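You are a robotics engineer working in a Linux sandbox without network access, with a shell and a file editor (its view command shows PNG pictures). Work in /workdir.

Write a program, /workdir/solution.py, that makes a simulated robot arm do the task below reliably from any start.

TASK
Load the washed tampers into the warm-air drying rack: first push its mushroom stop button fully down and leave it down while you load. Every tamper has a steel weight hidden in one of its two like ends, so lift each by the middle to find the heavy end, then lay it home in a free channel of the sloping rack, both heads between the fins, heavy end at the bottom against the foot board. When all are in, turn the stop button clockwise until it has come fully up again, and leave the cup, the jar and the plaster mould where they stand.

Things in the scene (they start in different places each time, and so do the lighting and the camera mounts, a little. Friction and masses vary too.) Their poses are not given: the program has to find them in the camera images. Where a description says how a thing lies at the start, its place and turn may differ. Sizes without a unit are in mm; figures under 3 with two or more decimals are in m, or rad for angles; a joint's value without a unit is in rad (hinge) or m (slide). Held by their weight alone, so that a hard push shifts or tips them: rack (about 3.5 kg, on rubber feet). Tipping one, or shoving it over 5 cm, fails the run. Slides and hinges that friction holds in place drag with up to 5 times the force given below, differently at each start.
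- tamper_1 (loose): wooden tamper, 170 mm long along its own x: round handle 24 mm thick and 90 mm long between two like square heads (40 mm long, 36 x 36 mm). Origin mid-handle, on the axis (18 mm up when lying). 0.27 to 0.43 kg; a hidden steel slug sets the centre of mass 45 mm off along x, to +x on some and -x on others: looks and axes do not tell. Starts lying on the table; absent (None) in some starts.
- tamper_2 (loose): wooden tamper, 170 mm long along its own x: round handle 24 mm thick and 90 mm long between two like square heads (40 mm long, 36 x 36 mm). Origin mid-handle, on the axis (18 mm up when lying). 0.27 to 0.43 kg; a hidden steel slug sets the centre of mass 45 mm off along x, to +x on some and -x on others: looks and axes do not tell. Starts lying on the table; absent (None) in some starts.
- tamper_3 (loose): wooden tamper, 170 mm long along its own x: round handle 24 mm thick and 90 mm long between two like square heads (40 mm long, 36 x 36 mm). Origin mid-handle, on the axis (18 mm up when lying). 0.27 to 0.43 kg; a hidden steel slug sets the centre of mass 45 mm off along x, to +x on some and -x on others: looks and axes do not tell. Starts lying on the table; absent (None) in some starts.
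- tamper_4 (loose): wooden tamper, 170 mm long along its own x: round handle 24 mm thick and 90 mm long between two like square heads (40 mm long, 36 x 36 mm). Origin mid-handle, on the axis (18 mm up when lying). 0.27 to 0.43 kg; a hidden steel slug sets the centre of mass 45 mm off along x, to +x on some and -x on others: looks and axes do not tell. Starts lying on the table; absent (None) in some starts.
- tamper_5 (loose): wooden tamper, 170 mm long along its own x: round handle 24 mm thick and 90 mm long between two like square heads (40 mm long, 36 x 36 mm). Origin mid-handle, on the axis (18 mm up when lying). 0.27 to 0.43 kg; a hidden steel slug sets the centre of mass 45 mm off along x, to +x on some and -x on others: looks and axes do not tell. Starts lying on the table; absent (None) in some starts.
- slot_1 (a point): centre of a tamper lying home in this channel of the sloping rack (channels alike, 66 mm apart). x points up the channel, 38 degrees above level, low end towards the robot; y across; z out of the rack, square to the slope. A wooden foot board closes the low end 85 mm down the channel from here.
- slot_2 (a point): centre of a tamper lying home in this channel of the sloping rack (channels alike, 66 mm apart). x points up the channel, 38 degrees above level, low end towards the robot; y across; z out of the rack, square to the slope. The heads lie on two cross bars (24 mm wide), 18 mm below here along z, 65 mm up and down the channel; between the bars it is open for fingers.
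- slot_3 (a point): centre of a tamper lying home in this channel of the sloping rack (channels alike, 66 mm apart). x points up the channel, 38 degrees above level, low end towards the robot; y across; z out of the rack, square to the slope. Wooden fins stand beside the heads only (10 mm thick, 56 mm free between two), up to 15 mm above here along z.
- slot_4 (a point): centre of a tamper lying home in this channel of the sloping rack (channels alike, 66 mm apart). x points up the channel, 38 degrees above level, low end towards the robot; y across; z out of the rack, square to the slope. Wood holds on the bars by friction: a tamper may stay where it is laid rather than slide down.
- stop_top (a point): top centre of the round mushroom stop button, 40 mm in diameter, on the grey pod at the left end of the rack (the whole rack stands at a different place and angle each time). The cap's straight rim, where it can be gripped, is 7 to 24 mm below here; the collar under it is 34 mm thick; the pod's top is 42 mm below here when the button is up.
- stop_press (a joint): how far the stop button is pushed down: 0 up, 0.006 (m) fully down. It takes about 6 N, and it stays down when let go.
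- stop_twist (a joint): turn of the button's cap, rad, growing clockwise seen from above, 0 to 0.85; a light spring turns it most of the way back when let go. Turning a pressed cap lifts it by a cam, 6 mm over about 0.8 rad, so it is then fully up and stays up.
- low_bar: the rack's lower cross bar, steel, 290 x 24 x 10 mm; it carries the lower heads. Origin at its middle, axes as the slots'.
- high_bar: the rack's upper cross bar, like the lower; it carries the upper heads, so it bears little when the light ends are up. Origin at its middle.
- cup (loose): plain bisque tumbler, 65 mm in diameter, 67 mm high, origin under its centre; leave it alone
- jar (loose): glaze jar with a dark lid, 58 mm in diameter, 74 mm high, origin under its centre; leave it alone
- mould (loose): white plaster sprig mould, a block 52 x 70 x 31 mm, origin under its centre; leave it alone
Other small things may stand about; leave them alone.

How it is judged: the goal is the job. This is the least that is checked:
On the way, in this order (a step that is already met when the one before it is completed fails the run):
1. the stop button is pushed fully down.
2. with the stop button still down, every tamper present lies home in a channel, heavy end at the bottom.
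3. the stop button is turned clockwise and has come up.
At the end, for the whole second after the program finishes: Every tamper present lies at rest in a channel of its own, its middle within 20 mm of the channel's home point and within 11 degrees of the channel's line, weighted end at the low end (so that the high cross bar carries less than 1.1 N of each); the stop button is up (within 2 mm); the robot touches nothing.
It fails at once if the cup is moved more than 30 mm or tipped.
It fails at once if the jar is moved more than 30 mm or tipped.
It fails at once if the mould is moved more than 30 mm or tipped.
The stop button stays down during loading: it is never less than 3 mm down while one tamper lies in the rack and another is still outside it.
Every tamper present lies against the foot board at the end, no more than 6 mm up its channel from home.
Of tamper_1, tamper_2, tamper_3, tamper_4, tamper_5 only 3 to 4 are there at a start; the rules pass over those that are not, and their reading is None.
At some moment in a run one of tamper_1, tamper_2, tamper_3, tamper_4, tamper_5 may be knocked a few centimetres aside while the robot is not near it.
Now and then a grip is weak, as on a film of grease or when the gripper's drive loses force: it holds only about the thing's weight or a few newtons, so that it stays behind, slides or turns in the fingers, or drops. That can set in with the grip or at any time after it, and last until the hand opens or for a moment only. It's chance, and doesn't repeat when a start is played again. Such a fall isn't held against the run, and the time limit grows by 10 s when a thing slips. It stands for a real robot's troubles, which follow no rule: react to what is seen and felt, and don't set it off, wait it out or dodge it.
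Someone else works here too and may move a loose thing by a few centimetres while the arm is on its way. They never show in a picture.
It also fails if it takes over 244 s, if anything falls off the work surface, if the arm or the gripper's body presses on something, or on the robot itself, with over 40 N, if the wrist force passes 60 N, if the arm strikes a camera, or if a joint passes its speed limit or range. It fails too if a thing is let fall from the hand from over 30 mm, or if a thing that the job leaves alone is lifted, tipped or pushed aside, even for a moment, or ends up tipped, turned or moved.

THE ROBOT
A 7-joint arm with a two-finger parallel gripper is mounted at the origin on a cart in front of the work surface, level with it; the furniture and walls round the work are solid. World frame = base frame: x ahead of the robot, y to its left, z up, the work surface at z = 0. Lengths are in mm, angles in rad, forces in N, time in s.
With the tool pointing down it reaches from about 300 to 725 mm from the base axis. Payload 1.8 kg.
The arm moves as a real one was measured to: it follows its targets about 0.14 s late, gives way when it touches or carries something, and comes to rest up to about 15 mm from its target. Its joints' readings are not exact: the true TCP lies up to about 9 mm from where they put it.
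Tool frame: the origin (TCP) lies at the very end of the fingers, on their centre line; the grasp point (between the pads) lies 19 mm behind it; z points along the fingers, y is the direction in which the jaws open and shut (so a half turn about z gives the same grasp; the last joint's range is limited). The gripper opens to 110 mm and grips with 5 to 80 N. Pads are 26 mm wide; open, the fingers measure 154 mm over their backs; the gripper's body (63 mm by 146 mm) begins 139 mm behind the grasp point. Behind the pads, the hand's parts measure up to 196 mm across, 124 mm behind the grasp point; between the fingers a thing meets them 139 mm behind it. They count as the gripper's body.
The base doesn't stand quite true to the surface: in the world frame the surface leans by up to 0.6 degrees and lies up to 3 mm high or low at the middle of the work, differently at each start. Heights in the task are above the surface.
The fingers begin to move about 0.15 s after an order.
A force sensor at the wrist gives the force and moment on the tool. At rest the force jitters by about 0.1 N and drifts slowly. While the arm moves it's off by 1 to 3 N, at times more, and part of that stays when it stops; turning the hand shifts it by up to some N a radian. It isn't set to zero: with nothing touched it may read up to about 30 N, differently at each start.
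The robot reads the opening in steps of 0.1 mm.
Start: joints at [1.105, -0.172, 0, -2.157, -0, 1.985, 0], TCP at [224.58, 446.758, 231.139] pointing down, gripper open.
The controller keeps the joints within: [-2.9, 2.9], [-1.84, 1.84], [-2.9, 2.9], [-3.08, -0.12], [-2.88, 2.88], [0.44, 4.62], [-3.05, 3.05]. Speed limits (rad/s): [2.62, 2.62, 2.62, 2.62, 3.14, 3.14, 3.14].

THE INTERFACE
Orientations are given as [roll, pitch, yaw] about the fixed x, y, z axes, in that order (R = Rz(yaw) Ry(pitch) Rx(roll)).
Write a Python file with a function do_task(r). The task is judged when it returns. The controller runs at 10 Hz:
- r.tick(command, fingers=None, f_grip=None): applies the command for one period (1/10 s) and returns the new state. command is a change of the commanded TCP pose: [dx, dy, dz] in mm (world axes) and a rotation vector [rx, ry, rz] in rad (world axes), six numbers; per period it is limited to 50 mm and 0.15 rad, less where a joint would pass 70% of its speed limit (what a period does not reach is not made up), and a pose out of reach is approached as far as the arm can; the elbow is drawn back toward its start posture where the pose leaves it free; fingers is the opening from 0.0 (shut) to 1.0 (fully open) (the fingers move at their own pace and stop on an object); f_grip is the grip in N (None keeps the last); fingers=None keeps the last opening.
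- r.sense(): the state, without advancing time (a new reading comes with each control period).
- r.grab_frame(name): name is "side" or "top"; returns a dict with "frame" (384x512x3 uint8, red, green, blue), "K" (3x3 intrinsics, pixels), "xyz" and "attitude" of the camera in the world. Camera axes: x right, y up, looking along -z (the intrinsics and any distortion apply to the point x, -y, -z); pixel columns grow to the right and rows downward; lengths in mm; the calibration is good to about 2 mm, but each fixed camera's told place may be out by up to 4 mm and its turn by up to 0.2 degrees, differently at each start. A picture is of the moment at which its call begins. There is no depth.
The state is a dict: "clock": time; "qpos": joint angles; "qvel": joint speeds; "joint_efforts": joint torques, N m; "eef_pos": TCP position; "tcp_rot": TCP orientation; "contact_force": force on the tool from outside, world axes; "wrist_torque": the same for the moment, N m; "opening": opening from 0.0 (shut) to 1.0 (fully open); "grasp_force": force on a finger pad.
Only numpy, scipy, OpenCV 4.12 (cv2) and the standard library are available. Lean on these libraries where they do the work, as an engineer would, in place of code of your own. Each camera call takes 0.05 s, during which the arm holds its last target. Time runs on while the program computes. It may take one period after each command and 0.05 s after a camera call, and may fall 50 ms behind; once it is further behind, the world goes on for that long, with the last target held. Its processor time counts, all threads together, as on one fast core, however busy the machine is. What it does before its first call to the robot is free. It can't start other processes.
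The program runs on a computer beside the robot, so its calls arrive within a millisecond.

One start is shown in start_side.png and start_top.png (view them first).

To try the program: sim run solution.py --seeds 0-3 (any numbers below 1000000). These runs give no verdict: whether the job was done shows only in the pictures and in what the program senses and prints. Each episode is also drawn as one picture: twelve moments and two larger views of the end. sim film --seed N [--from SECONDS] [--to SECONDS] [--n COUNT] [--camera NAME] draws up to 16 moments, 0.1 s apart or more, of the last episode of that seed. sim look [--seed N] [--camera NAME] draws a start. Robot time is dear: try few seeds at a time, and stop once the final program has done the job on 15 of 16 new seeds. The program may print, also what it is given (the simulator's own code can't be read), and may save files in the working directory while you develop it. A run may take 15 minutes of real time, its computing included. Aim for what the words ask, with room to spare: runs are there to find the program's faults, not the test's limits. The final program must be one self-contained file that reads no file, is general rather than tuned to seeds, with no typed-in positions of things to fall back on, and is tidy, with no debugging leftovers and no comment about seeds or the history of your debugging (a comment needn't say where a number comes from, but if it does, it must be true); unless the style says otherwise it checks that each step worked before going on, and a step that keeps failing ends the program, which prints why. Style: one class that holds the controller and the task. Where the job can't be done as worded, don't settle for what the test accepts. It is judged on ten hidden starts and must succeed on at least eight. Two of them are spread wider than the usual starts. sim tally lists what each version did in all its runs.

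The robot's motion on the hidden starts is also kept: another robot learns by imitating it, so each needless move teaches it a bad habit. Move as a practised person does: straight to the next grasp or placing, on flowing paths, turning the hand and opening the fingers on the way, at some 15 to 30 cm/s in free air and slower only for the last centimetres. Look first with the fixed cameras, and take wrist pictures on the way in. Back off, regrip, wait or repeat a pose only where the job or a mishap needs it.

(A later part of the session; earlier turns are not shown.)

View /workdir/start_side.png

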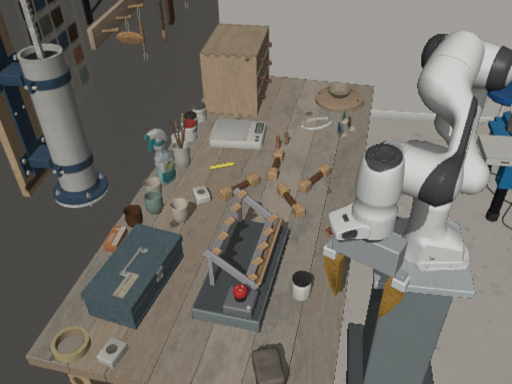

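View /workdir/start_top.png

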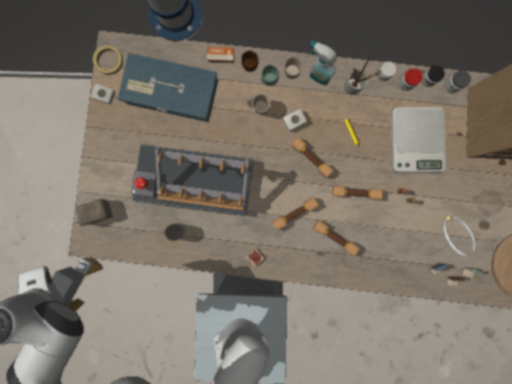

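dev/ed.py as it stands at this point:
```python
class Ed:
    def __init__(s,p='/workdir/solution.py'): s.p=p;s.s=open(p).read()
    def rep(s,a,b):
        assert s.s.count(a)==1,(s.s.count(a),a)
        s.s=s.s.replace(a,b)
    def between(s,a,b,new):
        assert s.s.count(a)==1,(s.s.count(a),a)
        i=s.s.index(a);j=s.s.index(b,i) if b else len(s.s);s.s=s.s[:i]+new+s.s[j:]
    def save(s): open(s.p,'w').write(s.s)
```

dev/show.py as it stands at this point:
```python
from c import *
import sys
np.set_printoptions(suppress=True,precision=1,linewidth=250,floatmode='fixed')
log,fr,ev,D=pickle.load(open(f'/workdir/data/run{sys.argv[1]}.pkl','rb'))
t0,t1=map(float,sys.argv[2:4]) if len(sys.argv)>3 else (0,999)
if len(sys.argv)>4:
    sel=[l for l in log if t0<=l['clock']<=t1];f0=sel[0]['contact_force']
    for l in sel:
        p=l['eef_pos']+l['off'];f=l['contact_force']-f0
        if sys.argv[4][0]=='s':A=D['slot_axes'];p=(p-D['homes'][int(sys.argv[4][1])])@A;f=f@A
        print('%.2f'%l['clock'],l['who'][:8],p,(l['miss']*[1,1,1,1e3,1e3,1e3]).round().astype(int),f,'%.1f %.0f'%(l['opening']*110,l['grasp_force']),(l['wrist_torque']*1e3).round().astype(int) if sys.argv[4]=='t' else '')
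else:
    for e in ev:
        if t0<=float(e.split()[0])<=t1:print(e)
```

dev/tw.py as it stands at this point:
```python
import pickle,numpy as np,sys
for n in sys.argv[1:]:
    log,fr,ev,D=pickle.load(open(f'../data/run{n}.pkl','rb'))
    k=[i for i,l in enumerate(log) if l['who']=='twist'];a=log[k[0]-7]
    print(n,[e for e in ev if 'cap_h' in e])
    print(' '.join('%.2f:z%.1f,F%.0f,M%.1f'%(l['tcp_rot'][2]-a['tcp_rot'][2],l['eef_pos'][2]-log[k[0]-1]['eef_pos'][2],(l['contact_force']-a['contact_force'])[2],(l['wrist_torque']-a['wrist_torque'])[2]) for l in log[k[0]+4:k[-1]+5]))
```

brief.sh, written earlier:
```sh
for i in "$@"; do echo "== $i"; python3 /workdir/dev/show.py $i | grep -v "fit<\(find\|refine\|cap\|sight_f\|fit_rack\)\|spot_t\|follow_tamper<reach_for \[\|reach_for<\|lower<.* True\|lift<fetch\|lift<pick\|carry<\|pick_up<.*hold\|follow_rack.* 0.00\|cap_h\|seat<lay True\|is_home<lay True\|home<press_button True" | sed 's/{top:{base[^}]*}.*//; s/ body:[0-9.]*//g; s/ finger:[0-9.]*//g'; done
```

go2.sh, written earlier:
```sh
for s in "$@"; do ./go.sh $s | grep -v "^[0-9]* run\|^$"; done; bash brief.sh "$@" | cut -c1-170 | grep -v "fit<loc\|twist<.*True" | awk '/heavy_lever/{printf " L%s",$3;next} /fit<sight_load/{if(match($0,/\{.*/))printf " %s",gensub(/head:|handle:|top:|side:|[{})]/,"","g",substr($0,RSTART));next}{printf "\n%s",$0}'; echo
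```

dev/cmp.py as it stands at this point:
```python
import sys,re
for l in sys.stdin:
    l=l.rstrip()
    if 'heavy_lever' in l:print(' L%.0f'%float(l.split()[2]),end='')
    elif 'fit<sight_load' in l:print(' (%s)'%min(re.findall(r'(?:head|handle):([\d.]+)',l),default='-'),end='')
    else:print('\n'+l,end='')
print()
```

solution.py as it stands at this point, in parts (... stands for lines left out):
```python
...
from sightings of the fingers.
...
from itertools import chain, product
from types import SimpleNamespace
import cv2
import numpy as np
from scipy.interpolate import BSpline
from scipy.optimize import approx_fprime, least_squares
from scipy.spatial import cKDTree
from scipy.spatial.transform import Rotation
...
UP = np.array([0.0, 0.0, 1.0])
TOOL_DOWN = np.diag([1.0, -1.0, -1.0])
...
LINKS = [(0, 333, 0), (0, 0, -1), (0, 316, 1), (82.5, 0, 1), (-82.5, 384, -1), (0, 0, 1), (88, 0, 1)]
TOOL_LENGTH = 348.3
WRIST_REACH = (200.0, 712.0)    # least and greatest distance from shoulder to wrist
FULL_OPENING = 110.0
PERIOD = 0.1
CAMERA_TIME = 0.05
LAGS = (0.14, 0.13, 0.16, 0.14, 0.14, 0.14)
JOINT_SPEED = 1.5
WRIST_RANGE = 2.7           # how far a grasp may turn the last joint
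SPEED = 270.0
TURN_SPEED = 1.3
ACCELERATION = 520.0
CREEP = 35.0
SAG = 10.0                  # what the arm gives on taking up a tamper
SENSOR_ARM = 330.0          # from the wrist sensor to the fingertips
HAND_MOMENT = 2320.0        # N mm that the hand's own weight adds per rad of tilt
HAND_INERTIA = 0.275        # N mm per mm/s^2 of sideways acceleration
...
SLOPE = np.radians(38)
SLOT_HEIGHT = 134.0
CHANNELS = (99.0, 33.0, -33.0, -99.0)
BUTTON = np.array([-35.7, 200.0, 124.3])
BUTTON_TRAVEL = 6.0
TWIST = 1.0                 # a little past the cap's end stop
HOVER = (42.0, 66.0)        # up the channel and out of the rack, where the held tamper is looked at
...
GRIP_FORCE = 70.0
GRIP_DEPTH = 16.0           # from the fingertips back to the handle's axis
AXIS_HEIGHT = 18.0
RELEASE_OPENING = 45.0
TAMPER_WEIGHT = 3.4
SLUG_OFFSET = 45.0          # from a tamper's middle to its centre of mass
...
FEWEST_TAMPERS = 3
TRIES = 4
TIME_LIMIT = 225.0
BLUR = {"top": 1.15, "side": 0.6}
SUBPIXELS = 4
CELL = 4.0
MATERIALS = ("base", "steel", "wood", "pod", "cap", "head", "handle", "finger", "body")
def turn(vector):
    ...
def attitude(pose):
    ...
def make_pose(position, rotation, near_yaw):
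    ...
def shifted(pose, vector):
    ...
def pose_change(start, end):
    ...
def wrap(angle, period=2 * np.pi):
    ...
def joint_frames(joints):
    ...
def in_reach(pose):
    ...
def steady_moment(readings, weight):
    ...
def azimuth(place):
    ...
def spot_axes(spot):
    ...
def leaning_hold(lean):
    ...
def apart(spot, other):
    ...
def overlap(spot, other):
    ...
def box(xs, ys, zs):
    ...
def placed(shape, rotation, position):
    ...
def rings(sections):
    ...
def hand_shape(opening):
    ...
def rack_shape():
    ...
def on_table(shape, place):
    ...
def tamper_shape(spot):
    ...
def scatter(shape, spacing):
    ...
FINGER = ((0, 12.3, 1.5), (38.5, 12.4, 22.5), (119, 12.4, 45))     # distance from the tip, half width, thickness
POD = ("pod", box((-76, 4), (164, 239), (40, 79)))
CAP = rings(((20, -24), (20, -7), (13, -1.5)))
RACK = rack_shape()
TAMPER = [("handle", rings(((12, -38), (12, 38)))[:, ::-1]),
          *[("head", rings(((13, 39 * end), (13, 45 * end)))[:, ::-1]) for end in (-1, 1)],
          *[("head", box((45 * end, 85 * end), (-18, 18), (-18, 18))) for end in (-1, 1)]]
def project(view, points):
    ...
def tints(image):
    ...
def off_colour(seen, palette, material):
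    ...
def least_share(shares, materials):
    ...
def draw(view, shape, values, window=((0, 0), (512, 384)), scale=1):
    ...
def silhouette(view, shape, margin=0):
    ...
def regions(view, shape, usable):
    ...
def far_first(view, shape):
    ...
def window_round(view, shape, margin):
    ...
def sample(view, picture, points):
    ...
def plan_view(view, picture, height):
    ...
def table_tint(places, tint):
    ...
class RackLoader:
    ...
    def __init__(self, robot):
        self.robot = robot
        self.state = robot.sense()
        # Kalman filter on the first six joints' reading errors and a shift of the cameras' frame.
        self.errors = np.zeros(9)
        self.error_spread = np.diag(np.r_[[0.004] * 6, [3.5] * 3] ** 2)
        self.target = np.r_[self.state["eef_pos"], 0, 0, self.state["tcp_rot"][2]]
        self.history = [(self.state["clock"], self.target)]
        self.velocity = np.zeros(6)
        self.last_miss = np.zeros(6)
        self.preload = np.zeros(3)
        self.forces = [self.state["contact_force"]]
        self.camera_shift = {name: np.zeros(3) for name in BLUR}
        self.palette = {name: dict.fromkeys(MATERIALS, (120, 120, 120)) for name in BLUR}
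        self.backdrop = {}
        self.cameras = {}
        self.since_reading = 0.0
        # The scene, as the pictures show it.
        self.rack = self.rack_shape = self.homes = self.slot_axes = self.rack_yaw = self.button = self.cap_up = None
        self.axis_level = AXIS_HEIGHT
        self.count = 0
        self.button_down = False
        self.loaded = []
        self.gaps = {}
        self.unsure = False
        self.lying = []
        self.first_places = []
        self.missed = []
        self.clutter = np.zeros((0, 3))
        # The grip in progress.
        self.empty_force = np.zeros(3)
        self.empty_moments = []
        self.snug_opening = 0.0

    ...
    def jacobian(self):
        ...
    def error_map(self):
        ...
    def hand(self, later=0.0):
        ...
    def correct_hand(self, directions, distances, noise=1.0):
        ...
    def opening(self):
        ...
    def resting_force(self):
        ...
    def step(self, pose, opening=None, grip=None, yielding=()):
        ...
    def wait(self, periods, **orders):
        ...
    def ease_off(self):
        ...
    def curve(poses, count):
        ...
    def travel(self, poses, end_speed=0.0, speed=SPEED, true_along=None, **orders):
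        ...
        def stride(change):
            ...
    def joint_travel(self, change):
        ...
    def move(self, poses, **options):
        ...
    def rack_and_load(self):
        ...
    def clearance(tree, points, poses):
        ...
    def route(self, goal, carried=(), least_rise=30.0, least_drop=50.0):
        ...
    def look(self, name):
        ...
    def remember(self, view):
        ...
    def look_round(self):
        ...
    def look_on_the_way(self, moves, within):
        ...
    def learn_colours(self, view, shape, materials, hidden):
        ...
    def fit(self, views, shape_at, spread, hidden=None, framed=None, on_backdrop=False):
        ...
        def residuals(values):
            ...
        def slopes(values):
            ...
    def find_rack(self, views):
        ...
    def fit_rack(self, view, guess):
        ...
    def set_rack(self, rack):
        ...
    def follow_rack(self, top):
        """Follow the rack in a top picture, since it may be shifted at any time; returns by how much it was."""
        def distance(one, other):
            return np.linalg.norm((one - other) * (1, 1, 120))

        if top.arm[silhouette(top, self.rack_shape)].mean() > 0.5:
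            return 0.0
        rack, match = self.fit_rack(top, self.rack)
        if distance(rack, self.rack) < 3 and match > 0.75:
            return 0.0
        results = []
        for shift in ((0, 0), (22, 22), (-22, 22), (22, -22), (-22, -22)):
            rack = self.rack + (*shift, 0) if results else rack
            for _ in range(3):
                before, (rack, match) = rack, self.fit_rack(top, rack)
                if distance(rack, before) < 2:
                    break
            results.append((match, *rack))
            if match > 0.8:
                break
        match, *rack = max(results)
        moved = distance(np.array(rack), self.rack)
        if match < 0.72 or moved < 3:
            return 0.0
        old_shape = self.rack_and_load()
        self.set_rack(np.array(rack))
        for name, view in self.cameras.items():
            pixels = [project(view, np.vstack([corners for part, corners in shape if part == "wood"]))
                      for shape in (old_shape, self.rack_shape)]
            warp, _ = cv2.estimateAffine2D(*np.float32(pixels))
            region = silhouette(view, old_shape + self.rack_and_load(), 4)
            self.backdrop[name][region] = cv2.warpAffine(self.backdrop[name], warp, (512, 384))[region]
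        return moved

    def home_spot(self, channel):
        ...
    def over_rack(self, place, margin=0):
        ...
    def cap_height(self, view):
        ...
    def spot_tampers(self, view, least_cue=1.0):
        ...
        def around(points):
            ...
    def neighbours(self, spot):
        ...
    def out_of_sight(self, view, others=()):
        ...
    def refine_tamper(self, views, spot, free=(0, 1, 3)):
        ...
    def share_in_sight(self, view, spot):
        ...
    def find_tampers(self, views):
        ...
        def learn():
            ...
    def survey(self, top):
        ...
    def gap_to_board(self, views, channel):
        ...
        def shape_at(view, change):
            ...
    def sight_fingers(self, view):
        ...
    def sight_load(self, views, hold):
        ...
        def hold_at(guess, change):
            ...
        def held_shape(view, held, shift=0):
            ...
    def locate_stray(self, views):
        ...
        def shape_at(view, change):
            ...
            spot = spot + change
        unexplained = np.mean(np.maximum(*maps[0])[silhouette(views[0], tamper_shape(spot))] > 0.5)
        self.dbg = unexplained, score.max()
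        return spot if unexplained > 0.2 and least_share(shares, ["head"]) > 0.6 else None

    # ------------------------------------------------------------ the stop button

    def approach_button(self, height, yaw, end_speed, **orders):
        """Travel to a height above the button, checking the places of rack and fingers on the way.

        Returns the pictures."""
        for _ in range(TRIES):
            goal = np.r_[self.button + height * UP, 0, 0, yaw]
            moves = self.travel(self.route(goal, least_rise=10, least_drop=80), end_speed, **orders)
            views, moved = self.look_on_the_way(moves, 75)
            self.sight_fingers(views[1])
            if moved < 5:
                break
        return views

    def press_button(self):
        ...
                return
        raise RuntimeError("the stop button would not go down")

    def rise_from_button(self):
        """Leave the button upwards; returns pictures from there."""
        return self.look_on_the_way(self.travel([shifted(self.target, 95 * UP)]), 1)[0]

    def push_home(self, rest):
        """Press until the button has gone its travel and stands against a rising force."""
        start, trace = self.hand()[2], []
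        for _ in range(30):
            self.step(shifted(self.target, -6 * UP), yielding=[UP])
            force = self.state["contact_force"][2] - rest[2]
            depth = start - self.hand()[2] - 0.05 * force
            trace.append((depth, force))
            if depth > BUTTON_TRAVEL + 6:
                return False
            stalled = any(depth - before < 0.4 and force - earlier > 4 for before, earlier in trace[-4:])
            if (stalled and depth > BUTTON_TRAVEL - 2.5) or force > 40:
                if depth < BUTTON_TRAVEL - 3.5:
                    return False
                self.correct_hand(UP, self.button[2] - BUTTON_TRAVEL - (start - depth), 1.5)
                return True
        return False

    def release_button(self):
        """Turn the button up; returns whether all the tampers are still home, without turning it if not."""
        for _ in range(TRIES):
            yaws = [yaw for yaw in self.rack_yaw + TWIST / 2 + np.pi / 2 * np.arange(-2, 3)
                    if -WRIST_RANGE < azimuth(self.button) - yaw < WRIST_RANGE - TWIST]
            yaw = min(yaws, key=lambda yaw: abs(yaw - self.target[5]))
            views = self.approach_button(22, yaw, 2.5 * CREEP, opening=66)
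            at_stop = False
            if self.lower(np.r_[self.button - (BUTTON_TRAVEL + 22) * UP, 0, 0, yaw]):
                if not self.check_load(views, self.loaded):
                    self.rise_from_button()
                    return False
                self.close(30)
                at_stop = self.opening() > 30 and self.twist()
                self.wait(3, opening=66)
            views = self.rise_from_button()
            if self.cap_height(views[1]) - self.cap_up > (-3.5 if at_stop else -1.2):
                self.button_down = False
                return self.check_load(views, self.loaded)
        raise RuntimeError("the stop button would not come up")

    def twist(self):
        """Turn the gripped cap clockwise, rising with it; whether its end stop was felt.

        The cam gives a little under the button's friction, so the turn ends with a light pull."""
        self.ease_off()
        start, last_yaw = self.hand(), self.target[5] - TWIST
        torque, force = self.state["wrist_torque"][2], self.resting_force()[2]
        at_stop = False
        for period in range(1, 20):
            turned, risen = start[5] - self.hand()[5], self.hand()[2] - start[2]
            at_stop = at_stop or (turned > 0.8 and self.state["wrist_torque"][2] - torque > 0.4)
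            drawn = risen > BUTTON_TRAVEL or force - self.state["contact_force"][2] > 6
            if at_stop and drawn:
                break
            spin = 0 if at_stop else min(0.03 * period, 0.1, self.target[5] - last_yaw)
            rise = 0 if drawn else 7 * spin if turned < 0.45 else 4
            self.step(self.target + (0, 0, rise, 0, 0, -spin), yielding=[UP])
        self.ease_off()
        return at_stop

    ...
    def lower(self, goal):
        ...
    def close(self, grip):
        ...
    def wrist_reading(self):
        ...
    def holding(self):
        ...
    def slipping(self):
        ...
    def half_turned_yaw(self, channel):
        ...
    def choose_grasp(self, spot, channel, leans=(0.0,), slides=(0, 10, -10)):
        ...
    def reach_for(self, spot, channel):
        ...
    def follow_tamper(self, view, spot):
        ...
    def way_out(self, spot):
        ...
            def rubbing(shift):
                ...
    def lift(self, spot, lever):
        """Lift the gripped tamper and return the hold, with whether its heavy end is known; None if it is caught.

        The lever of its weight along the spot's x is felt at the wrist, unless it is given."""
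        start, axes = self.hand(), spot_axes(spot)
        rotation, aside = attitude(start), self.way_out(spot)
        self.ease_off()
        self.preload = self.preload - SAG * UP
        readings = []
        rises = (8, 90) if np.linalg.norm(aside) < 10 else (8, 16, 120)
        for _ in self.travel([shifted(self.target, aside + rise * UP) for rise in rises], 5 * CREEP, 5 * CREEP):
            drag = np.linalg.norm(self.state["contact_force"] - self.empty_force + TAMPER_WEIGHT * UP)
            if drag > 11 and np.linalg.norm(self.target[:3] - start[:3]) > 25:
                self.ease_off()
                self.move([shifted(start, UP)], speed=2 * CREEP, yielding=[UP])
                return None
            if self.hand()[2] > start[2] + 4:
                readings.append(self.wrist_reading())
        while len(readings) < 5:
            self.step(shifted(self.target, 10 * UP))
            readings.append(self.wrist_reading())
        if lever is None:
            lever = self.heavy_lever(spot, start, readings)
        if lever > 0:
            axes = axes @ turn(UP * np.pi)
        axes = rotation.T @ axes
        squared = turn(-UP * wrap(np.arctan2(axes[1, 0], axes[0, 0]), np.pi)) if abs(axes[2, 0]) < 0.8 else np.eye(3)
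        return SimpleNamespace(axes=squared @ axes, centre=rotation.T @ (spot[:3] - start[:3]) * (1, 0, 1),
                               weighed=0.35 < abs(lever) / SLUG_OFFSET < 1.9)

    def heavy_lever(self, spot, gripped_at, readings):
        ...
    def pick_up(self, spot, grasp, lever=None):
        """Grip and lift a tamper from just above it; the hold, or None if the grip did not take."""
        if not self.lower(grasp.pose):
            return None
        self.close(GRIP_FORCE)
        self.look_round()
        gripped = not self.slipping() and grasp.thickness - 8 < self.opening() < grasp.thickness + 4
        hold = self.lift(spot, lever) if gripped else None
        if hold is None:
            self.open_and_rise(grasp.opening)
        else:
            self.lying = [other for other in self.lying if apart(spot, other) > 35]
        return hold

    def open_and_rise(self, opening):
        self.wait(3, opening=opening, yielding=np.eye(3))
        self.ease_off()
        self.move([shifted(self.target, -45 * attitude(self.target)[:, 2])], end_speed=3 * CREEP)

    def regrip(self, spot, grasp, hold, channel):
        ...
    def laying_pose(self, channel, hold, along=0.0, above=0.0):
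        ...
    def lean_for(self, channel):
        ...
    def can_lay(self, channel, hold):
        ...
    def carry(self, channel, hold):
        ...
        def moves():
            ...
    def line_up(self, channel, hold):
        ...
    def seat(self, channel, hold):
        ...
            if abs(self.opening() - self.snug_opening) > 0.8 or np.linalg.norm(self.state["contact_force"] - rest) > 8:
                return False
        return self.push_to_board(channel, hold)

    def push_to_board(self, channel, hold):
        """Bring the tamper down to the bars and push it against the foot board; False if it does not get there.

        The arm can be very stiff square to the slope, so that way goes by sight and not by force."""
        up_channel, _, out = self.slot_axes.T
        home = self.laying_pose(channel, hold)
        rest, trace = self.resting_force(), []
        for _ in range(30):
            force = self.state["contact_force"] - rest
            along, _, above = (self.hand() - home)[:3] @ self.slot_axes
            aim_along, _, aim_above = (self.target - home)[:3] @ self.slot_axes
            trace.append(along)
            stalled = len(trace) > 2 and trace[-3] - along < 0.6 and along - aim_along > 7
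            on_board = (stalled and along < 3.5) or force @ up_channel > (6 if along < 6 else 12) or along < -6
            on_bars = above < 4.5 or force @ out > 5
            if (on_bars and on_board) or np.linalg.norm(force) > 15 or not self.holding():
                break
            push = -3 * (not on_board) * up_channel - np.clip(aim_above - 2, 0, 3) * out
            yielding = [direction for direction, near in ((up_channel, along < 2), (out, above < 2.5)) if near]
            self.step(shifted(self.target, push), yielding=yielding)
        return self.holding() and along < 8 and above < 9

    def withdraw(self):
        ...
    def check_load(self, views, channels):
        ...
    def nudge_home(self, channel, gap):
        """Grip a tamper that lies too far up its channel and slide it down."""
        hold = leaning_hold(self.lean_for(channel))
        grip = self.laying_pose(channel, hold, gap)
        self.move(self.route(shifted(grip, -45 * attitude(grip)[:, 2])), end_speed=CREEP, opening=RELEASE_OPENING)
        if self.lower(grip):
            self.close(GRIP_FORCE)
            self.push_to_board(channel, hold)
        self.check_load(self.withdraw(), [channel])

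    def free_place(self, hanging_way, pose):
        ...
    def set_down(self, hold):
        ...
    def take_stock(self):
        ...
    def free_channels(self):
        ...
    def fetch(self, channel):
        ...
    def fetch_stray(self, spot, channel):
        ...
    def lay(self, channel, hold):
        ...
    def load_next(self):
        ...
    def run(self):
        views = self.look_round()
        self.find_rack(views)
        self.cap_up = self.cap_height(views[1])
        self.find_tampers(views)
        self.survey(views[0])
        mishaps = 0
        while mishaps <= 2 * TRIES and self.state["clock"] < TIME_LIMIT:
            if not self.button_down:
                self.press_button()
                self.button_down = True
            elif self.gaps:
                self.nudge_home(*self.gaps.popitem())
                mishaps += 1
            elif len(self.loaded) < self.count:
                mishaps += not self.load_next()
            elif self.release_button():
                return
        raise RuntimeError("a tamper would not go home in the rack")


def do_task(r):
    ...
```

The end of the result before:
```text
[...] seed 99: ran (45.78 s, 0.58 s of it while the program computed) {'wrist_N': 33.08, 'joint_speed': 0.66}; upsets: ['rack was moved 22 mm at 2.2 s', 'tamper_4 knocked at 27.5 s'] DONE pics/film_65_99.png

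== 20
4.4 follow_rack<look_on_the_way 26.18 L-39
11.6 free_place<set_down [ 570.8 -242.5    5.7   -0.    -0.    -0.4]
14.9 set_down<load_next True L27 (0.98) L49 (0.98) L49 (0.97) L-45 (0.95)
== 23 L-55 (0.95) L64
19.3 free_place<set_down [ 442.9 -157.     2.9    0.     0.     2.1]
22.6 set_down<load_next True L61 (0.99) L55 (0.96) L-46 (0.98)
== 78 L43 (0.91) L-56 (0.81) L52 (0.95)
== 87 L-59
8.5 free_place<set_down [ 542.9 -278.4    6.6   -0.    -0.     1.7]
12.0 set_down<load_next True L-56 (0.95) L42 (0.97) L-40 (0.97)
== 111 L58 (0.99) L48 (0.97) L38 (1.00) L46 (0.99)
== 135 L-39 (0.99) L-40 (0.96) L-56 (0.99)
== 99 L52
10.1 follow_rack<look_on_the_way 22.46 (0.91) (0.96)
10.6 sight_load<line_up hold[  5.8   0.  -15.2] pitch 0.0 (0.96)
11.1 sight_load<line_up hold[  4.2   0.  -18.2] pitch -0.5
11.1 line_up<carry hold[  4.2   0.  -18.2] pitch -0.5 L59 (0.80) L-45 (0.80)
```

```bash
cd /workdir/dev; for n in 20 99; do python3 - $n <<'E'
import pickle,numpy as np,sys
np.set_printoptions(suppress=True,precision=0)
log,fr,ev,D=pickle.load(open(f'../data/run{sys.argv[1]}.pkl','rb'))
print([e[:60] for e in ev if 'cap_h' in e or 'push_home' in e])
for l in log[15:42:1]:print('%.1f'%l['clock'],l['who'][:6],l['eef_pos']+l['off']-D['button'],l['contact_force']-log[14]['contact_force'],end=' | ')
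print()
E
done; python3 - <<'E'
import pickle,numpy as np
for n,t in((20,11.6),(23,19.3),(87,8.5)):
    log=pickle.load(open(f'../data/run{n}.pkl','rb'))[0]
    print(n,' '.join('%.0f:%.1f/%.0f'%(l['eef_pos'][2],l['opening']*110,l['grasp_force']) for l in log if t-1.1<l['clock']<t+1))
E
```

```text
['0.0 cap_height<run -16.97', '4.4 cap_height<press_button -16.97', '7.0 correct_hand<push_home d=-2.253323773828285 off=[-1.1 -4', '7.0 push_home<press_button True', '60.7 cap_height<release_button -18.29']
2.2 look_o [ 10. -18.  65.] [-1. -1.  0.] | 2.3 look_o [ 17. -19.  51.] [-0. -1. -1.] | 2.4 press_ [ 21. -22.  40.] [-1.  1. -1.] | 2.5 press_ [ 23. -20.  30.] [-1.  0. -1.] | 2.6 press_ [ 23. -18.  21.] [-1. -0. -1.] | 2.7 press_ [ 22. -16.  14.] [-1.  1. -1.] | 2.8 press_ [ 20. -16.   9.] [-1.  1. -1.] | 2.9 press_ [ 19. -16.   6.] [-1.  1. -0.] | 3.0 press_ [ 19. -17.   3.] [-1.  0. -1.] | 3.1 press_ [ 19. -17.   0.] [-0.  0. -0.] | 3.2 press_ [ 19. -17.  -3.] [-1. -0. -1.] | 3.3 press_ [ 19. -16.  -8.] [-1.  0. -1.] | 3.4 press_ [ 19. -16. -12.] [-1. -1.  1.] | 3.5 press_ [ 20. -17. -15.] [-1. -1.  1.] | 3.6 press_ [ 21. -18. -17.] [-0. -1.  1.] | 3.7 look_o [ 22. -18. -20.] [ 0. -1.  2.] | 3.8 look_o [ 23. -19. -19.] [-1. -1. -1.] | 3.9 look_o [ 23. -18. -15.] [-1. -0. -2.] | 4.0 look_o [ 23. -16.  -5.] [ 0.  2. -2.] | 4.1 look_o [ 22. -14.  14.] [-1.  1. -2.] | 4.2 look_o [ 22. -12.  37.] [ 0. -0. -1.] | 4.3 look_o [ 22. -12.  59.] [-1.  1. -1.] | 4.4 look_o [ 21. -13.  75.] [-0.  1.  1.] | 4.6 look_o [ 19. -14.  81.] [-0.  0. -1.] | 4.7 look_o [ 17. -15.  81.] [-0. -0. -1.] | 4.8 look_o [ 14. -13.  84.] [-0. -0. -1.] | 5.0 look_o [10. -5. 92.] [-2.  1. -1.] | 
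['0.0 cap_height<run -15.64', '4.0 correct_hand<push_home d=1.2404176993866116 off=[-1.  -1', '4.0 push_home<press_button True', '39.5 cap_height<release_button -19.16', '44.3 cap_height<release_button -18.96']
2.1 look_o [13.  9. 65.] [-3. -0.  1.] | 2.2 look_o [19.  7. 51.] [-3.  1. -0.] | 2.4 press_ [23.  6. 40.] [-1.  0. -1.] | 2.5 press_ [25.  8. 29.] [-1.  1.  1.] | 2.5 press_ [25. 10. 20.] [-2.  2. -1.] | 2.6 press_ [24. 11. 13.] [-3.  1. -1.] | 2.8 press_ [22. 11.  9.] [-3.  0. -0.] | 2.9 press_ [21. 11.  6.] [-2.  1. -0.] | 3.0 press_ [21. 10.  3.] [-3. -0. -0.] | 3.0 press_ [21. 10.  0.] [-2.  1.  3.] | 3.1 press_ [21. 10. -0.] [-3. -1.  6.] | 3.2 push_h [21. 10. -0.] [-3. -2.  8.] | 3.4 push_h [21. 11. -1.] [-4. -1. 11.] | 3.5 push_h [21. 11. -2.] [-4. -1. 12.] | 3.5 push_h [21. 11. -5.] [-5. -0. 11.] | 3.6 push_h [22. 11. -8.] [-8. -3. 24.] | 3.8 push_h [22. 11. -8.] [-8. -4. 24.] | 3.9 push_h [22. 11. -8.] [-8. -4. 25.] | 4.0 push_h [22. 11. -9.] [-8. -4. 28.] | 4.0 push_h [22. 11. -9.] [-8. -4. 31.] | 4.2 reach_ [22. 12. -8.] [-9. -4. 30.] | 4.2 reach_ [22. 12. -6.] [-3. -0. 10.] | 4.3 reach_ [21. 10. -6.] [-2.  0. -0.] | 4.5 reach_ [17.  3. -4.] [-2.  3. -2.] | 4.5 reach_ [16. -8.  5.] [-2.  1. -3.] | 4.7 reach_ [ 19. -27.  19.] [-1.  3. -1.] | 4.8 reach_ [ 19. -54.  31.] [-2.  2. -0.] | 
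20 11:52.0/0 7:52.0/2 7:43.0/1 7:20.1/71 7:19.9/28 9:20.1/25 15:18.2/72 26:17.2/70 42:17.2/70 61:17.2/70 82:17.2/70 99:17.2/70 113:17.2/70 127:17.2/70 141:17.2/70 152:17.2/70 157:17.2/70 151:17.2/70 136:17.2/70 118:17.2/70
23 13:52.0/0 9:52.0/0 7:43.0/1 7:20.1/71 7:17.4/67 8:17.4/66 12:17.4/66 22:17.3/70 38:17.3/70 57:17.3/70 78:17.3/70 97:17.3/70 112:17.3/70 127:17.3/70 140:17.3/70 152:17.3/70 156:17.3/70 152:17.3/70 139:17.3/70 126:17.3/70
87 2:52.0/5 3:43.0/1 3:20.1/70 3:17.2/70 4:17.2/70 8:17.2/70 17:17.2/70 33:17.2/70 53:17.2/70 74:17.2/70 93:17.2/70 108:17.2/70 123:17.2/70 138:17.2/70 153:17.3/70 165:17.2/70 172:17.2/70 169:17.2/70 157:17.2/70 136:17.2/70
```

```bash
cd /workdir/dev;export OMP_NUM_THREADS=1 OPENBLAS_NUM_THREADS=1; python3 - <<'E'
from ed import Ed
e=Ed()
e.between('''    def approach_button(self''','''    def push_home(self''','''    def approach_button(self, height, yaw, **orders):
        """Travel to a height above the button, checking the places of rack and fingers on the way.

        Returns the pictures."""
        for attempt in range(TRIES):
            goal = np.r_[self.button + height * UP, 0, 0, yaw]
            route = [shifted(goal, 25 * UP), goal] if attempt else self.route(goal, least_rise=10, least_drop=80)
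            views, moved = self.look_on_the_way(self.travel(route, 2.5 * CREEP, **orders), 75)
            self.sight_fingers(views[1])
            if moved + self.follow_rack(self.look("top")) < 5:
                break
        return views

    def rise_from_button(self, end_speed=0.0):
        """Leave the button upwards; returns pictures from there."""
        return self.look_on_the_way(self.travel([shifted(self.target, 95 * UP)], end_speed), 1 + 0.25 * end_speed)[0]

    def press_button(self):
        """Push the button down with the shut fingers, and check by touch and sight that it went."""
        up_height = None
        for _ in range(TRIES):
            views = self.approach_button(30, azimuth(self.button), opening=0, grip=40)
            up_height = self.cap_height(views[1]) if up_height is None else up_height
            top = np.r_[self.button, self.target[3:]]
            self.move([shifted(top, 9 * UP)], end_speed=CREEP, speed=2.5 * CREEP)
            rest = self.resting_force()
            while self.target[2] > top[2] - 25:
                self.step(shifted(self.target, -UP * CREEP * PERIOD))
                if self.state["contact_force"][2] - rest[2] > (4 if self.hand()[2] < top[2] + 8 else 8):
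                    break
            felt = abs(self.hand()[2] - top[2]) < 12 and self.push_home(rest)
            self.ease_off()
            if up_height - self.cap_height(self.rise_from_button(5 * CREEP * felt)[1]) > (2.5 if felt else 5):
                return
        raise RuntimeError("the stop button would not go down")

''')
e.rep('''        """Turn the button up; returns whether all the tampers are still home, without turning it if not."""
''','''        """Turn the button up; returns whether all the tampers are still home, without turning it if not."""
        down_height = None
''')
e.rep('''            views = self.approach_button(22, yaw, 2.5 * CREEP, opening=66)
''','''            views = self.approach_button(22, yaw, opening=66)
            down_height = self.cap_height(views[1]) if down_height is None else down_height
''')
e.rep("self.cap_height(views[1]) - self.cap_up > (-3.5 if at_stop else -1.2)","self.cap_height(views[1]) - down_height > (2.5 if at_stop else 5)")
e.rep("        self.cap_up = self.cap_height(views[1])\n","")
e.rep(" = self.cap_up = None"," = None")
e.rep('''            if drag > 11 and np.linalg.norm(self.target[:3] - start[:3]) > 25:
                self.ease_off()
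                self.move([shifted(start, UP)], speed=2 * CREEP, yielding=[UP])
                return None
''','''            caught = drag > 11 and np.linalg.norm(self.target[:3] - start[:3]) > 25
            if caught or (self.slipping() and self.hand()[2] < start[2] + 20):
                self.ease_off()
                self.preload = self.preload + SAG * UP
                self.move([start], speed=2 * CREEP)
                return None
''')
e.rep('''with whether its heavy end is known; None if it is caught.

''','''with whether its heavy end is known.

        It is put back, and None returned, if it catches on something or slips at once.
''')
e.between('''        self.close(GRIP_FORCE)
        self.look_round()''','''    def open_and_rise''','''        for attempt in range(2):
            self.wait(3 * attempt, opening=grasp.opening)
            self.close(GRIP_FORCE)
            self.look_round()
            if not grasp.thickness - 9 < self.opening() < grasp.thickness + 4:
                break
            hold = None if self.slipping() else self.lift(spot, lever)
            if hold:
                self.lying = [other for other in self.lying if apart(spot, other) > 35]
                return hold
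        self.open_and_rise(grasp.opening)
        return None

''')
e.save()
E
sed -i 's/cap_h\\|//; s/|cap\\|sight_f/|sight_f/' brief.sh; sed -i "s/    elif 'fit<sight_load'/    elif 'cap_h' in l:print(' cap%s'%l.split()[2],end='')\n    elif 'fit<sight_load'/" cmp.py; bash go2.sh 20 99 87 23; python3 st.py 20 99 87 23
```

View /tmp/b.png

```text
seed 20: ran (55.16 s, 0.71 s of it while the program computed) {'wrist_N': 32.71, 'joint_speed': 0.68}; upsets: ['rack was moved 26 mm at 2.2 s'] DONE pics/film_66_20.png
seed 99: ran (44.0 s, 0.55 s of it while the program computed) {'wrist_N': 32.12, 'joint_speed': 0.69}; upsets: ['rack was moved 22 mm at 2.2 s', 'tamper_4 knocked at 27.5 s'] DONE pics/film_67_99.png
seed 87: ran (41.47 s, 0.37 s of it while the program computed) {'wrist_N': 25.63, 'joint_speed': 0.51}; upsets: ['tamper_1 was moved 30 mm at 6.5 s', 'tamper_1 knocked at 10.7 s'] DONE pics/film_68_87.png
seed 23: ran (55.59 s, 1.04 s of it while the program computed) {'wrist_N': 23.02, 'joint_speed': 0.7}; upsets: ['tamper_1 was moved 27 mm at 6.4 s', 'tamper_5 knocked at 29.5 s'] DONE pics/film_69_23.png

== 20
2.3 follow_rack<approach_button 26.20 cap-16.89 cap-22.64 L-35 (0.98) L50 (0.97) L50 (0.96) L-47 (0.94) cap-22.45 cap-18.07
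== 99
2.2 follow_rack<approach_button 21.17 cap-16.78 cap-22.39 L50 (0.89)
11.8 sight_load<line_up hold[  2.2   0.  -15.8] pitch -7.3
11.8 line_up<carry hold[  2.2   0.  -15.8] pitch -7.3 L56 (0.78) L-48 (0.80)
32.7 seat<lay False (0.92)
33.7 sight_load<line_up hold[  2.2   0.  -16.2] pitch 1.7
33.7 line_up<lay hold[  2.2   0.  -16.2] pitch 1.7 cap-22.32 cap-17.81
== 87 cap-16.76 cap-22.48 L-53 (0.97) L40 (0.94) L-40 (0.94) cap-22.40 cap-16.93
== 23 cap-16.23 cap-22.23 L-51 (0.96) L62 (0.99) L56 (0.97) L-49 (0.98) cap-22.15 cap-17.55
20 stalls (47.4, 'look_on', 0.05) (50.7, 'close', 0.1)
   lateral miss at fin tops [-0.1, 3.2, 2.9, 0.4] max miss [16.5 15.1 36.0] minq4 -2.97 maxq7 3.00
99 stalls (2.2, 'look_on', 0.07) (11.8, 'seat', 0.06)
   lateral miss at fin tops [1.2, 0.3, -0.8, -3.7] max miss [20.0 12.6 34.1] minq4 -2.87 maxq7 3.01
87 stalls
   lateral miss at fin tops [-1.5, -2.0, 3.2] max miss [13.5 14.3 29.4] minq4 -2.88 maxq7 2.59
23 stalls (44.0, 'moves', 0.36)
   lateral miss at fin tops [-1.9, 2.4, -1.9, -0.2] max miss [16.2 15.0 30.7] minq4 -2.77 maxq7 2.50
```

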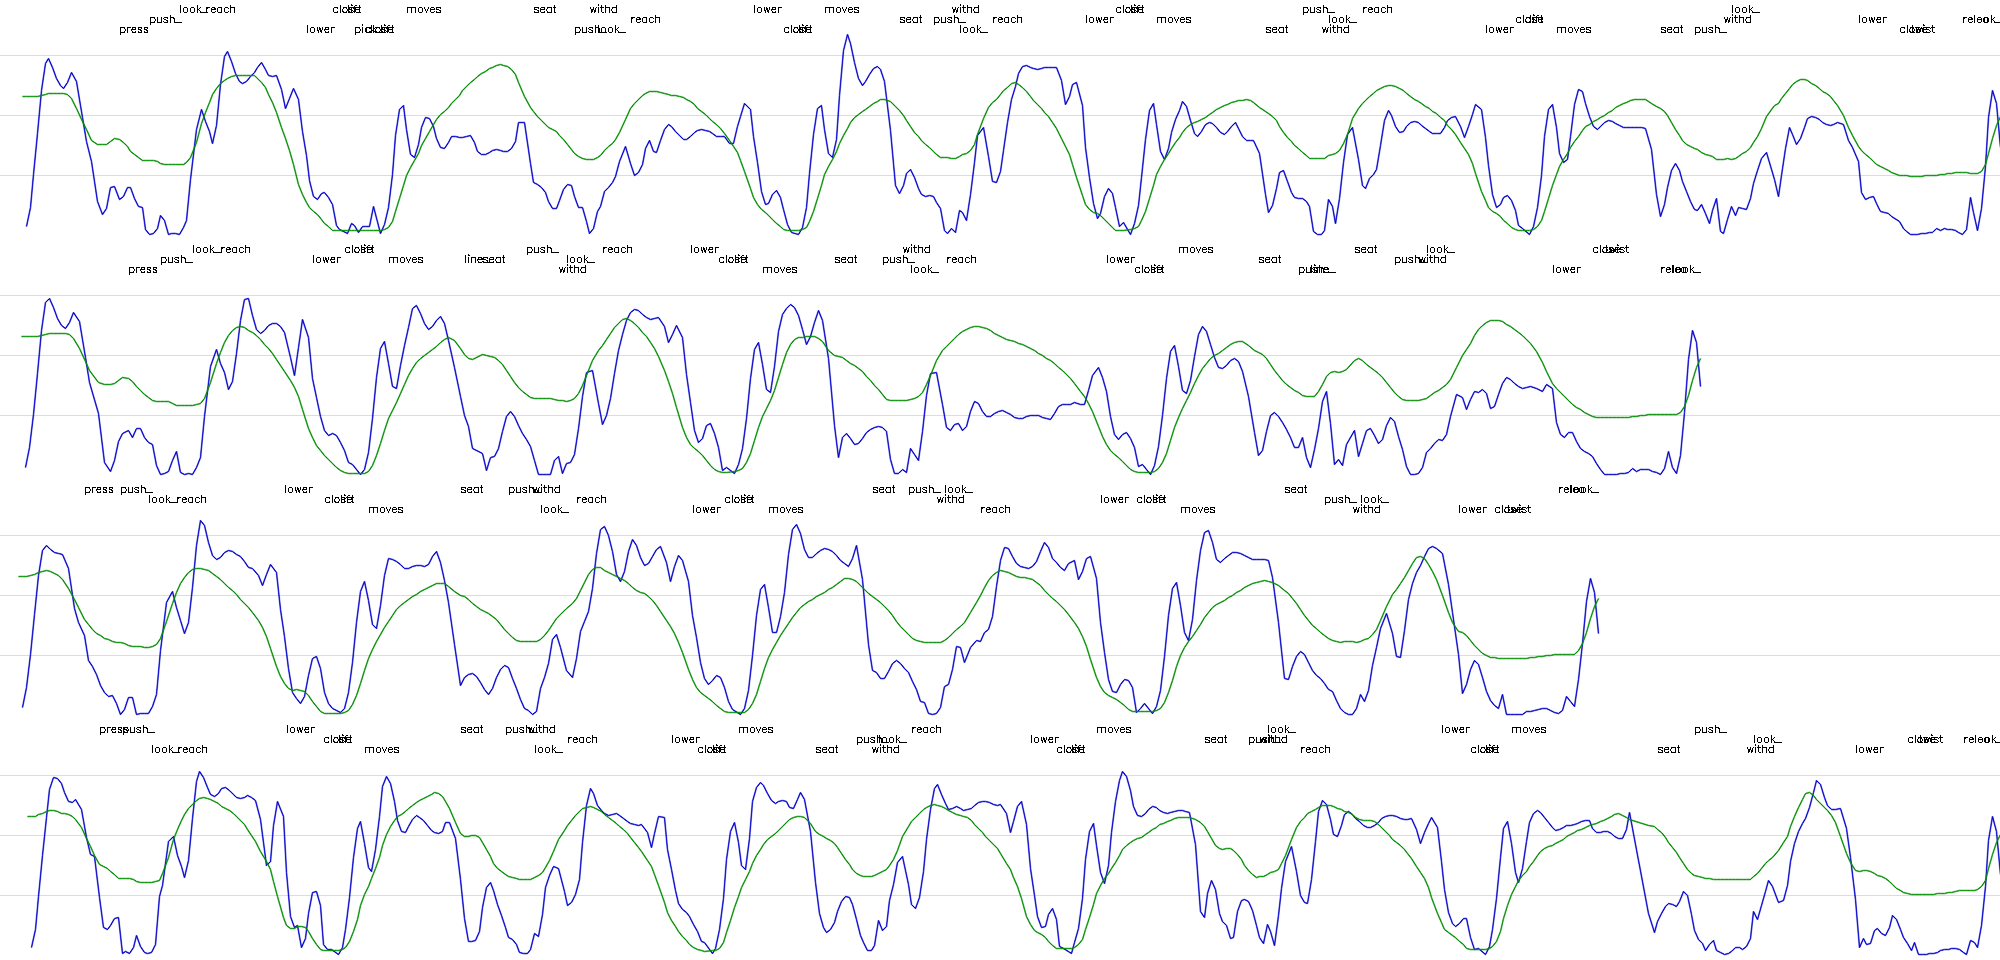

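```bash
cd /workdir/dev; python3 show.py 99 30.5 34 | cut -c1-190;python3 show.py 99 31.2 33 s2 | cut -c1-130; python3 show.py 23 43.9 44.1 | cut -c1-130;  python3 tw.py 20 99 23
```

```text
31.1 fit<fit_rack ([-1.4 -1.5  0. ], {top:{base:1.00 steel:0.88 wood:0.86 pod:1.00 cap:0.53}})
31.1 follow_rack<look_on_the_way 0.00
31.4 fit<sight_load ([-0.2  1.3 -0.3  2.3 -3.2  0. ], {top:{head:0.97 handle:1.00 finger:0.83 body:1.00} side:{head:0.80 finger:0.97 handle:1.00 body:0.94}})
31.4 correct_hand<sight_load d=[-0.2  1.3 -0.3] off=[-3.5 -2.7  0.2]
31.4 sight_load<carry hold[  1.    0.  -17.3] pitch 0.3
31.4 carry<lay hold[  1.    0.  -17.3] pitch 0.3
32.7 seat<lay False
33.7 fit<fit_rack ([-1.3 -1.2  0. ], {top:{base:1.00 steel:0.89 wood:0.78 pod:1.00 cap:0.53}})
33.7 follow_rack<look_on_the_way 0.00
33.7 fit<sight_load ([-0.2 -0.2  0.1  1.2  1.1  0. ], {top:{head:0.99 handle:1.00 finger:0.87} side:{head:0.92 finger:0.98 handle:1.00 body:0.97}})
33.7 correct_hand<sight_load d=[-0.2 -0.2  0.1] off=[-3.7 -2.6  0.4]
33.7 sight_load<line_up hold[  2.2   0.  -16.2] pitch 1.7
33.7 line_up<lay hold[  2.2   0.  -16.2] pitch 1.7
31.21 moves [44.9 -3.2 69.0] [ 1 -2  2 12 -9 -2] [0.0 0.0 0.0] 17.2 70 
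31.36 moves [37.2  2.8 65.0] [  6  -2   2  28 -15 -18] [ 0.3  0.3 -0.2] 17.2 70 
31.46 seat [34.4  3.5 62.9] [ 11  -2  -1  23 -10  -5] [ 0.0 -0.4  0.1] 17.2 70 
31.56 seat [34.3  2.2 59.0] [12 -1 -1  9 -2 13] [ 2.3 -1.1 -0.1] 17.2 70 
31.66 seat [31.7  1.0 52.3] [11  0 -5 -6  5 25] [ 2.4 -1.0 -0.1] 17.2 70 
31.76 seat [27.2  0.4 43.6] [ 10   1  -5 -11   6  26] [ 1.6 -1.4 -0.6] 17.2 70 
31.86 seat [23.2  0.5 34.0] [ 10   1  -2 -12   3  21] [ 0.7 -1.2 -1.4] 17.2 70 
31.96 seat [20.4  0.8 24.7] [  8   1   1 -12  -1  14] [ 1.2 -0.5 -0.6] 17.2 70 
32.06 seat [18.5  0.9 16.2] [  6   0   2 -11  -4   9] [ 1.4 -0.9 -0.5] 17.2 70 
32.16 seat [16.6  0.7  8.9] [ 3  0  2 -9 -3  6] [ 1.2 -0.7 -0.9] 17.2 70 
32.26 seat [14.8  0.2  2.9] [ 1 -1  2 -8 -2  4] [ 1.2  0.1 -0.5] 17.2 70 
32.36 seat [14.3 -0.4 -1.6] [ 0  0  0 -5  1  2] [ 1.2 -0.7 -0.2] 17.2 70 
32.46 push_to_ [13.7 -1.8 -6.0] [-2  0 -4  1  4  0] [ 1.5 -0.2 -0.7] 17.2 70 
32.56 push_to_ [ 11.5  -5.0 -10.8] [-4  1 -6  5  4  3] [ 1.0 -0.4 -0.7] 17.2 70 
32.66 push_to_ [ 11.3  -6.6 -13.3] [-6  4 -4 21  3  1] [-0.8  1.2 22.4] 17.2 70 
32.76 line_up [ 11.0  -5.8 -12.5] [ 0  0  0 29  8  4] [ 1.0 -0.4  2.4] 17.2 70 
32.86 line_up [ 10.8  -1.7 -11.3] [ 1 -1 -1 23 14  8] [ 1.5  0.5 -1.7] 17.2 70 
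32.96 line_up [15.6  1.3 -5.8] [ 2 -4  1  0  5 -2] [ 0.7 -0.5 -1.6] 17.2 70 
44.0 fit<fit_rack ([-1.2 -2.5 -0. ], {top:{base:0.93 steel:0.39 wood:0.80 pod:1.00 cap:0.38}})
44.0 fit<fit_rack ([ 0.1 -0.   0. ], {top:{base:0.94 steel:0.40 wood:0.83 pod:1.00 cap:0.38}})
44.0 fit<fit_rack ([-21.5 -24.5   0. ], {top:{base:0.84 steel:0.58 wood:0.87 pod:1.00 cap:0.40}})
44.0 fit<fit_rack ([-0.6 -0.  -0. ], {top:{base:0.94 steel:0.42 wood:0.83 pod:1.00 cap:0.39}})
44.0 fit<fit_rack ([  6.4 -24.5  -0.1], {top:{base:0.80 steel:0.13 wood:0.92 pod:1.00 cap:0.38}})
44.0 fit<fit_rack ([13.7 -0.1  0.1], {top:{base:0.95 steel:0.50 wood:0.53 pod:1.00 cap:0.39}})
44.0 fit<fit_rack ([ 0.7 -0.   0. ], {top:{base:0.94 steel:0.37 wood:0.81 pod:1.00 cap:0.38}})
44.0 fit<fit_rack ([-19.8  19.6   0. ], {top:{base:0.90 steel:0.56 wood:0.96 pod:1.00 cap:0.38}})
44.0 fit<fit_rack ([-2.3 -0.1 -0. ], {top:{base:0.94 steel:0.41 wood:0.81 pod:1.00 cap:0.39}})
44.0 fit<fit_rack ([-0.1 -0.  -0. ], {top:{base:0.94 steel:0.40 wood:0.80 pod:1.00 cap:0.39}})
44.0 fit<fit_rack ([20.3 19.9 -0. ], {top:{base:0.89 steel:0.41 wood:0.86 pod:1.00 cap:0.38}})
44.0 fit<fit_rack ([-0.1 -0.6 -0. ], {top:{base:0.94 steel:0.40 wood:0.81 pod:1.00 cap:0.38}})
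44.0 follow_rack<look_on_the_way 0.00
20 ['3.1 cap_height<press_button -16.89', '5.4 cap_height<press_button -22.64', '49.7 cap_height<release_button -22.45', '53.6 cap_height<release_button -18.07']
-0.24:z-0.0,F5,M0.2 -0.34:z0.2,F5,M0.2 -0.43:z0.3,F5,M0.4 -0.53:z1.2,F4,M0.2 -0.64:z1.8,F3,M0.3 -0.74:z2.9,F3,M0.3 -0.84:z3.5,F1,M0.1 -0.93:z4.4,F-1,M0.6 -0.97:z5.0,F-3,M0.9 -0.98:z5.5,F-5,M1.0 -1.00:z5.6,F-3,M1.0 -1.02:z5.0,F0,M-0.1 -1.05:z4.8,F0,M-0.1 -1.06:z4.2,F0,M-0.1
99 ['3.0 cap_height<press_button -16.78', '5.4 cap_height<press_button -22.39', '38.7 cap_height<release_button -22.32', '42.5 cap_height<release_button -17.81']
-0.24:z0.1,F5,M0.2 -0.33:z0.2,F5,M0.3 -0.43:z0.7,F5,M0.3 -0.54:z1.7,F4,M0.3 -0.64:z2.3,F3,M0.4 -0.74:z3.1,F-0,M0.4 -0.84:z4.0,F-2,M0.3 -0.93:z4.8,F-3,M0.9 -0.96:z5.4,F-5,M1.1 -0.98:z5.7,F-7,M1.2 -0.99:z5.7,F-4,M1.3 -1.02:z5.4,F-0,M0.1 -1.04:z5.4,F-0,M0.1 -1.05:z5.1,F-1,M0.1
23 ['2.5 cap_height<press_button -16.23', '4.7 cap_height<press_button -22.23', '50.0 cap_height<release_button -22.15', '54.1 cap_height<release_button -17.55']
-0.21:z0.2,F2,M0.2 -0.31:z0.4,F0,M0.3 -0.41:z1.0,F1,M0.3 -0.52:z1.9,F1,M0.4 -0.62:z2.6,F-1,M0.4 -0.73:z3.6,F0,M0.4 -0.83:z4.6,F-3,M0.4 -0.91:z5.5,F-6,M1.0 -0.95:z5.7,F-2,M1.1 -1.00:z5.6,F-0,M0.2 -1.03:z6.0,F0,M0.3 -1.03:z6.2,F-0,M0.3
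```

```bash
cd /workdir/dev;export OMP_NUM_THREADS=1 OPENBLAS_NUM_THREADS=1; python3 - <<'E'
from ed import Ed
e=Ed()
e.rep("< 3 and match > 0.75:","< 3 and match > 0.6:")
e.rep("if match > 0.8:","if match > (0.8 if distance(rack, self.rack) > 8 else 0.6):")
e.rep("match < 0.72","match < 0.68")
e.rep('''risen > BUTTON_TRAVEL or force - self.state["contact_force"][2] > 6''','''risen > BUTTON_TRAVEL + 0.5 or force - self.state["contact_force"][2] > 9''')
e.between('''        rest, trace = self.resting_force(), []
        for _ in range(30):
            force = self.state["contact_force"] - rest
            along''','''        return self.holding() and along < 8''','''        rest, trace, level = self.resting_force(), [], 2.0
        for _ in range(30):
            force = self.state["contact_force"] - rest
            along, _, above = (self.hand() - home)[:3] @ self.slot_axes
            aim_along, _, aim_above = (self.target - home)[:3] @ self.slot_axes
            trace.append(along)
            early = along > 4 and above < 8 and force @ out > 6
            if early:
                level = above + 1.5
            stalled = len(trace) > 2 and trace[-3] - along < 0.6 and along - aim_along > 7
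            stopped = not early and force @ up_channel > (6 if along < 6 else 12)
            on_board = (stalled and along < 3.5) or stopped or along < -6
            on_bars = above < level + 2.5 or force @ out > 5
            if (on_bars and on_board) or np.linalg.norm(force) > (28 if early else 15) or not self.holding():
                break
            push = -3 * (not on_board) * up_channel - np.clip(aim_above - level, -3 * early, 3) * out
            yielding = [direction for direction, near in ((up_channel, along < 2), (out, above < 2.5)) if near]
            self.step(shifted(self.target, push), yielding=yielding)
''')
e.rep('''so that way goes by sight and not by force."""''','''so that way goes by sight and not by force;
        if the bars are met early, the tamper is eased off them so that it can slide."""''')
e.save()
E
bash go2.sh 99 24 25 26 27 28;  python3 tw.py 24 25
```

```text
seed 99: ran (42.11 s, 0.36 s of it while the program computed) {'wrist_N': 32.14, 'joint_speed': 0.69}; upsets: ['rack was moved 22 mm at 2.2 s', 'tamper_4 knocked at 27.5 s'] DONE pics/film_70_99.png
seed 24: ran (55.22 s, 0.37 s of it while the program computed) {'wrist_N': 26.25, 'joint_speed': 0.36}; upsets: ['rack was moved 35 mm at 1.8 s', 'tamper_3 knocked at 35.4 s'] DONE pics/film_71_24.png
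seed 25: ran (41.11 s, 0.61 s of it while the program computed) {'wrist_N': 27.87, 'joint_speed': 0.53} DONE pics/film_72_25.png
seed 26: ran (56.77 s, 0.47 s of it while the program computed) {'wrist_N': 32.71, 'joint_speed': 0.51}; upsets: ['tamper_1 knocked at 48.9 s'] DONE pics/film_73_26.png
seed 27: ran (39.63 s, 0.43 s of it while the program computed) {'wrist_N': 25.86, 'joint_speed': 0.51}; upsets: ['tamper_1 was moved 32 mm at 5.8 s'] DONE pics/film_74_27.png
seed 28: ran (51.3 s, 0.7 s of it while the program computed) {'wrist_N': 25.05, 'joint_speed': 0.67}; upsets: ['tamper_4 knocked at 35.3 s'] DONE pics/film_75_28.png

== 99
2.2 follow_rack<approach_button 21.14 cap-16.56 cap-22.14 L50 (0.96) L60 (0.79) L-49 (0.80) cap-22.15 cap-17.45
== 24
1.9 follow_rack<approach_button 34.40 cap-18.71 cap-24.43 L52 (0.97) L-49 (0.96) L43 (0.91) L43
43.5 regrip<fetch hold[ -3.9  -0.  -16.5] pitch -11.9 (0.95) cap-23.80 cap-17.67
== 25 cap-15.91 cap-21.32 L-48 (0.99) L59 (0.95) L-44 (0.98) cap-21.39 cap-16.06
== 26 cap-16.30 cap-22.12 L39 (0.99) L-83 (0.98) L44
32.8 regrip<fetch hold[ -2.7  -0.  -15.2] pitch -11.7 (0.97) L39 (0.95) cap-22.15 cap-16.66
== 27 cap-15.37 cap-21.50 L-25 (0.96) L-43 (0.96) L-43 (0.97) cap-21.64 cap-14.69
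== 28 cap-16.08 cap-22.59 L-41 (0.96) L-49 (0.99) L-51 (0.95) L-57 (0.98) cap-21.61 cap-15.28
24 ['2.6 cap_height<press_button -18.71', '4.6 cap_height<press_button -24.43', '50.0 cap_height<release_button -23.80', '53.8 cap_height<release_button -17.67']
-0.23:z0.2,F6,M0.1 -0.32:z0.3,F4,M0.4 -0.42:z0.9,F2,M0.3 -0.52:z1.3,F5,M0.5 -0.63:z2.2,F4,M0.2 -0.73:z2.9,F6,M0.3 -0.83:z4.0,F1,M0.2 -0.92:z4.5,F-4,M0.8 -0.96:z5.1,F-5,M0.9 -0.98:z5.5,F-6,M0.8 -0.99:z6.1,F-9,M0.9 -1.00:z6.2,F-7,M0.9 -1.01:z6.0,F1,M0.0 -1.03:z5.9,F0,M0.0 -1.04:z5.6,F0,M0.0
25 ['2.3 cap_height<press_button -15.91', '4.6 cap_height<press_button -21.32', '35.8 cap_height<release_button -21.39', '39.6 cap_height<release_button -16.06']
-0.21:z0.2,F2,M0.2 -0.31:z0.5,F3,M0.2 -0.41:z0.7,F3,M0.4 -0.52:z1.6,F0,M0.2 -0.62:z2.2,F6,M0.4 -0.73:z3.3,F-0,M0.4 -0.83:z4.0,F-2,M0.3 -0.91:z4.7,F-4,M0.8 -0.95:z5.4,F-6,M0.8 -0.98:z5.8,F-7,M0.9 -0.99:z6.3,F-9,M0.8 -1.00:z6.4,F-7,M0.8 -1.01:z6.4,F0,M0.0 -1.03:z6.4,F1,M0.0 -1.03:z6.3,F1,M0.0
```

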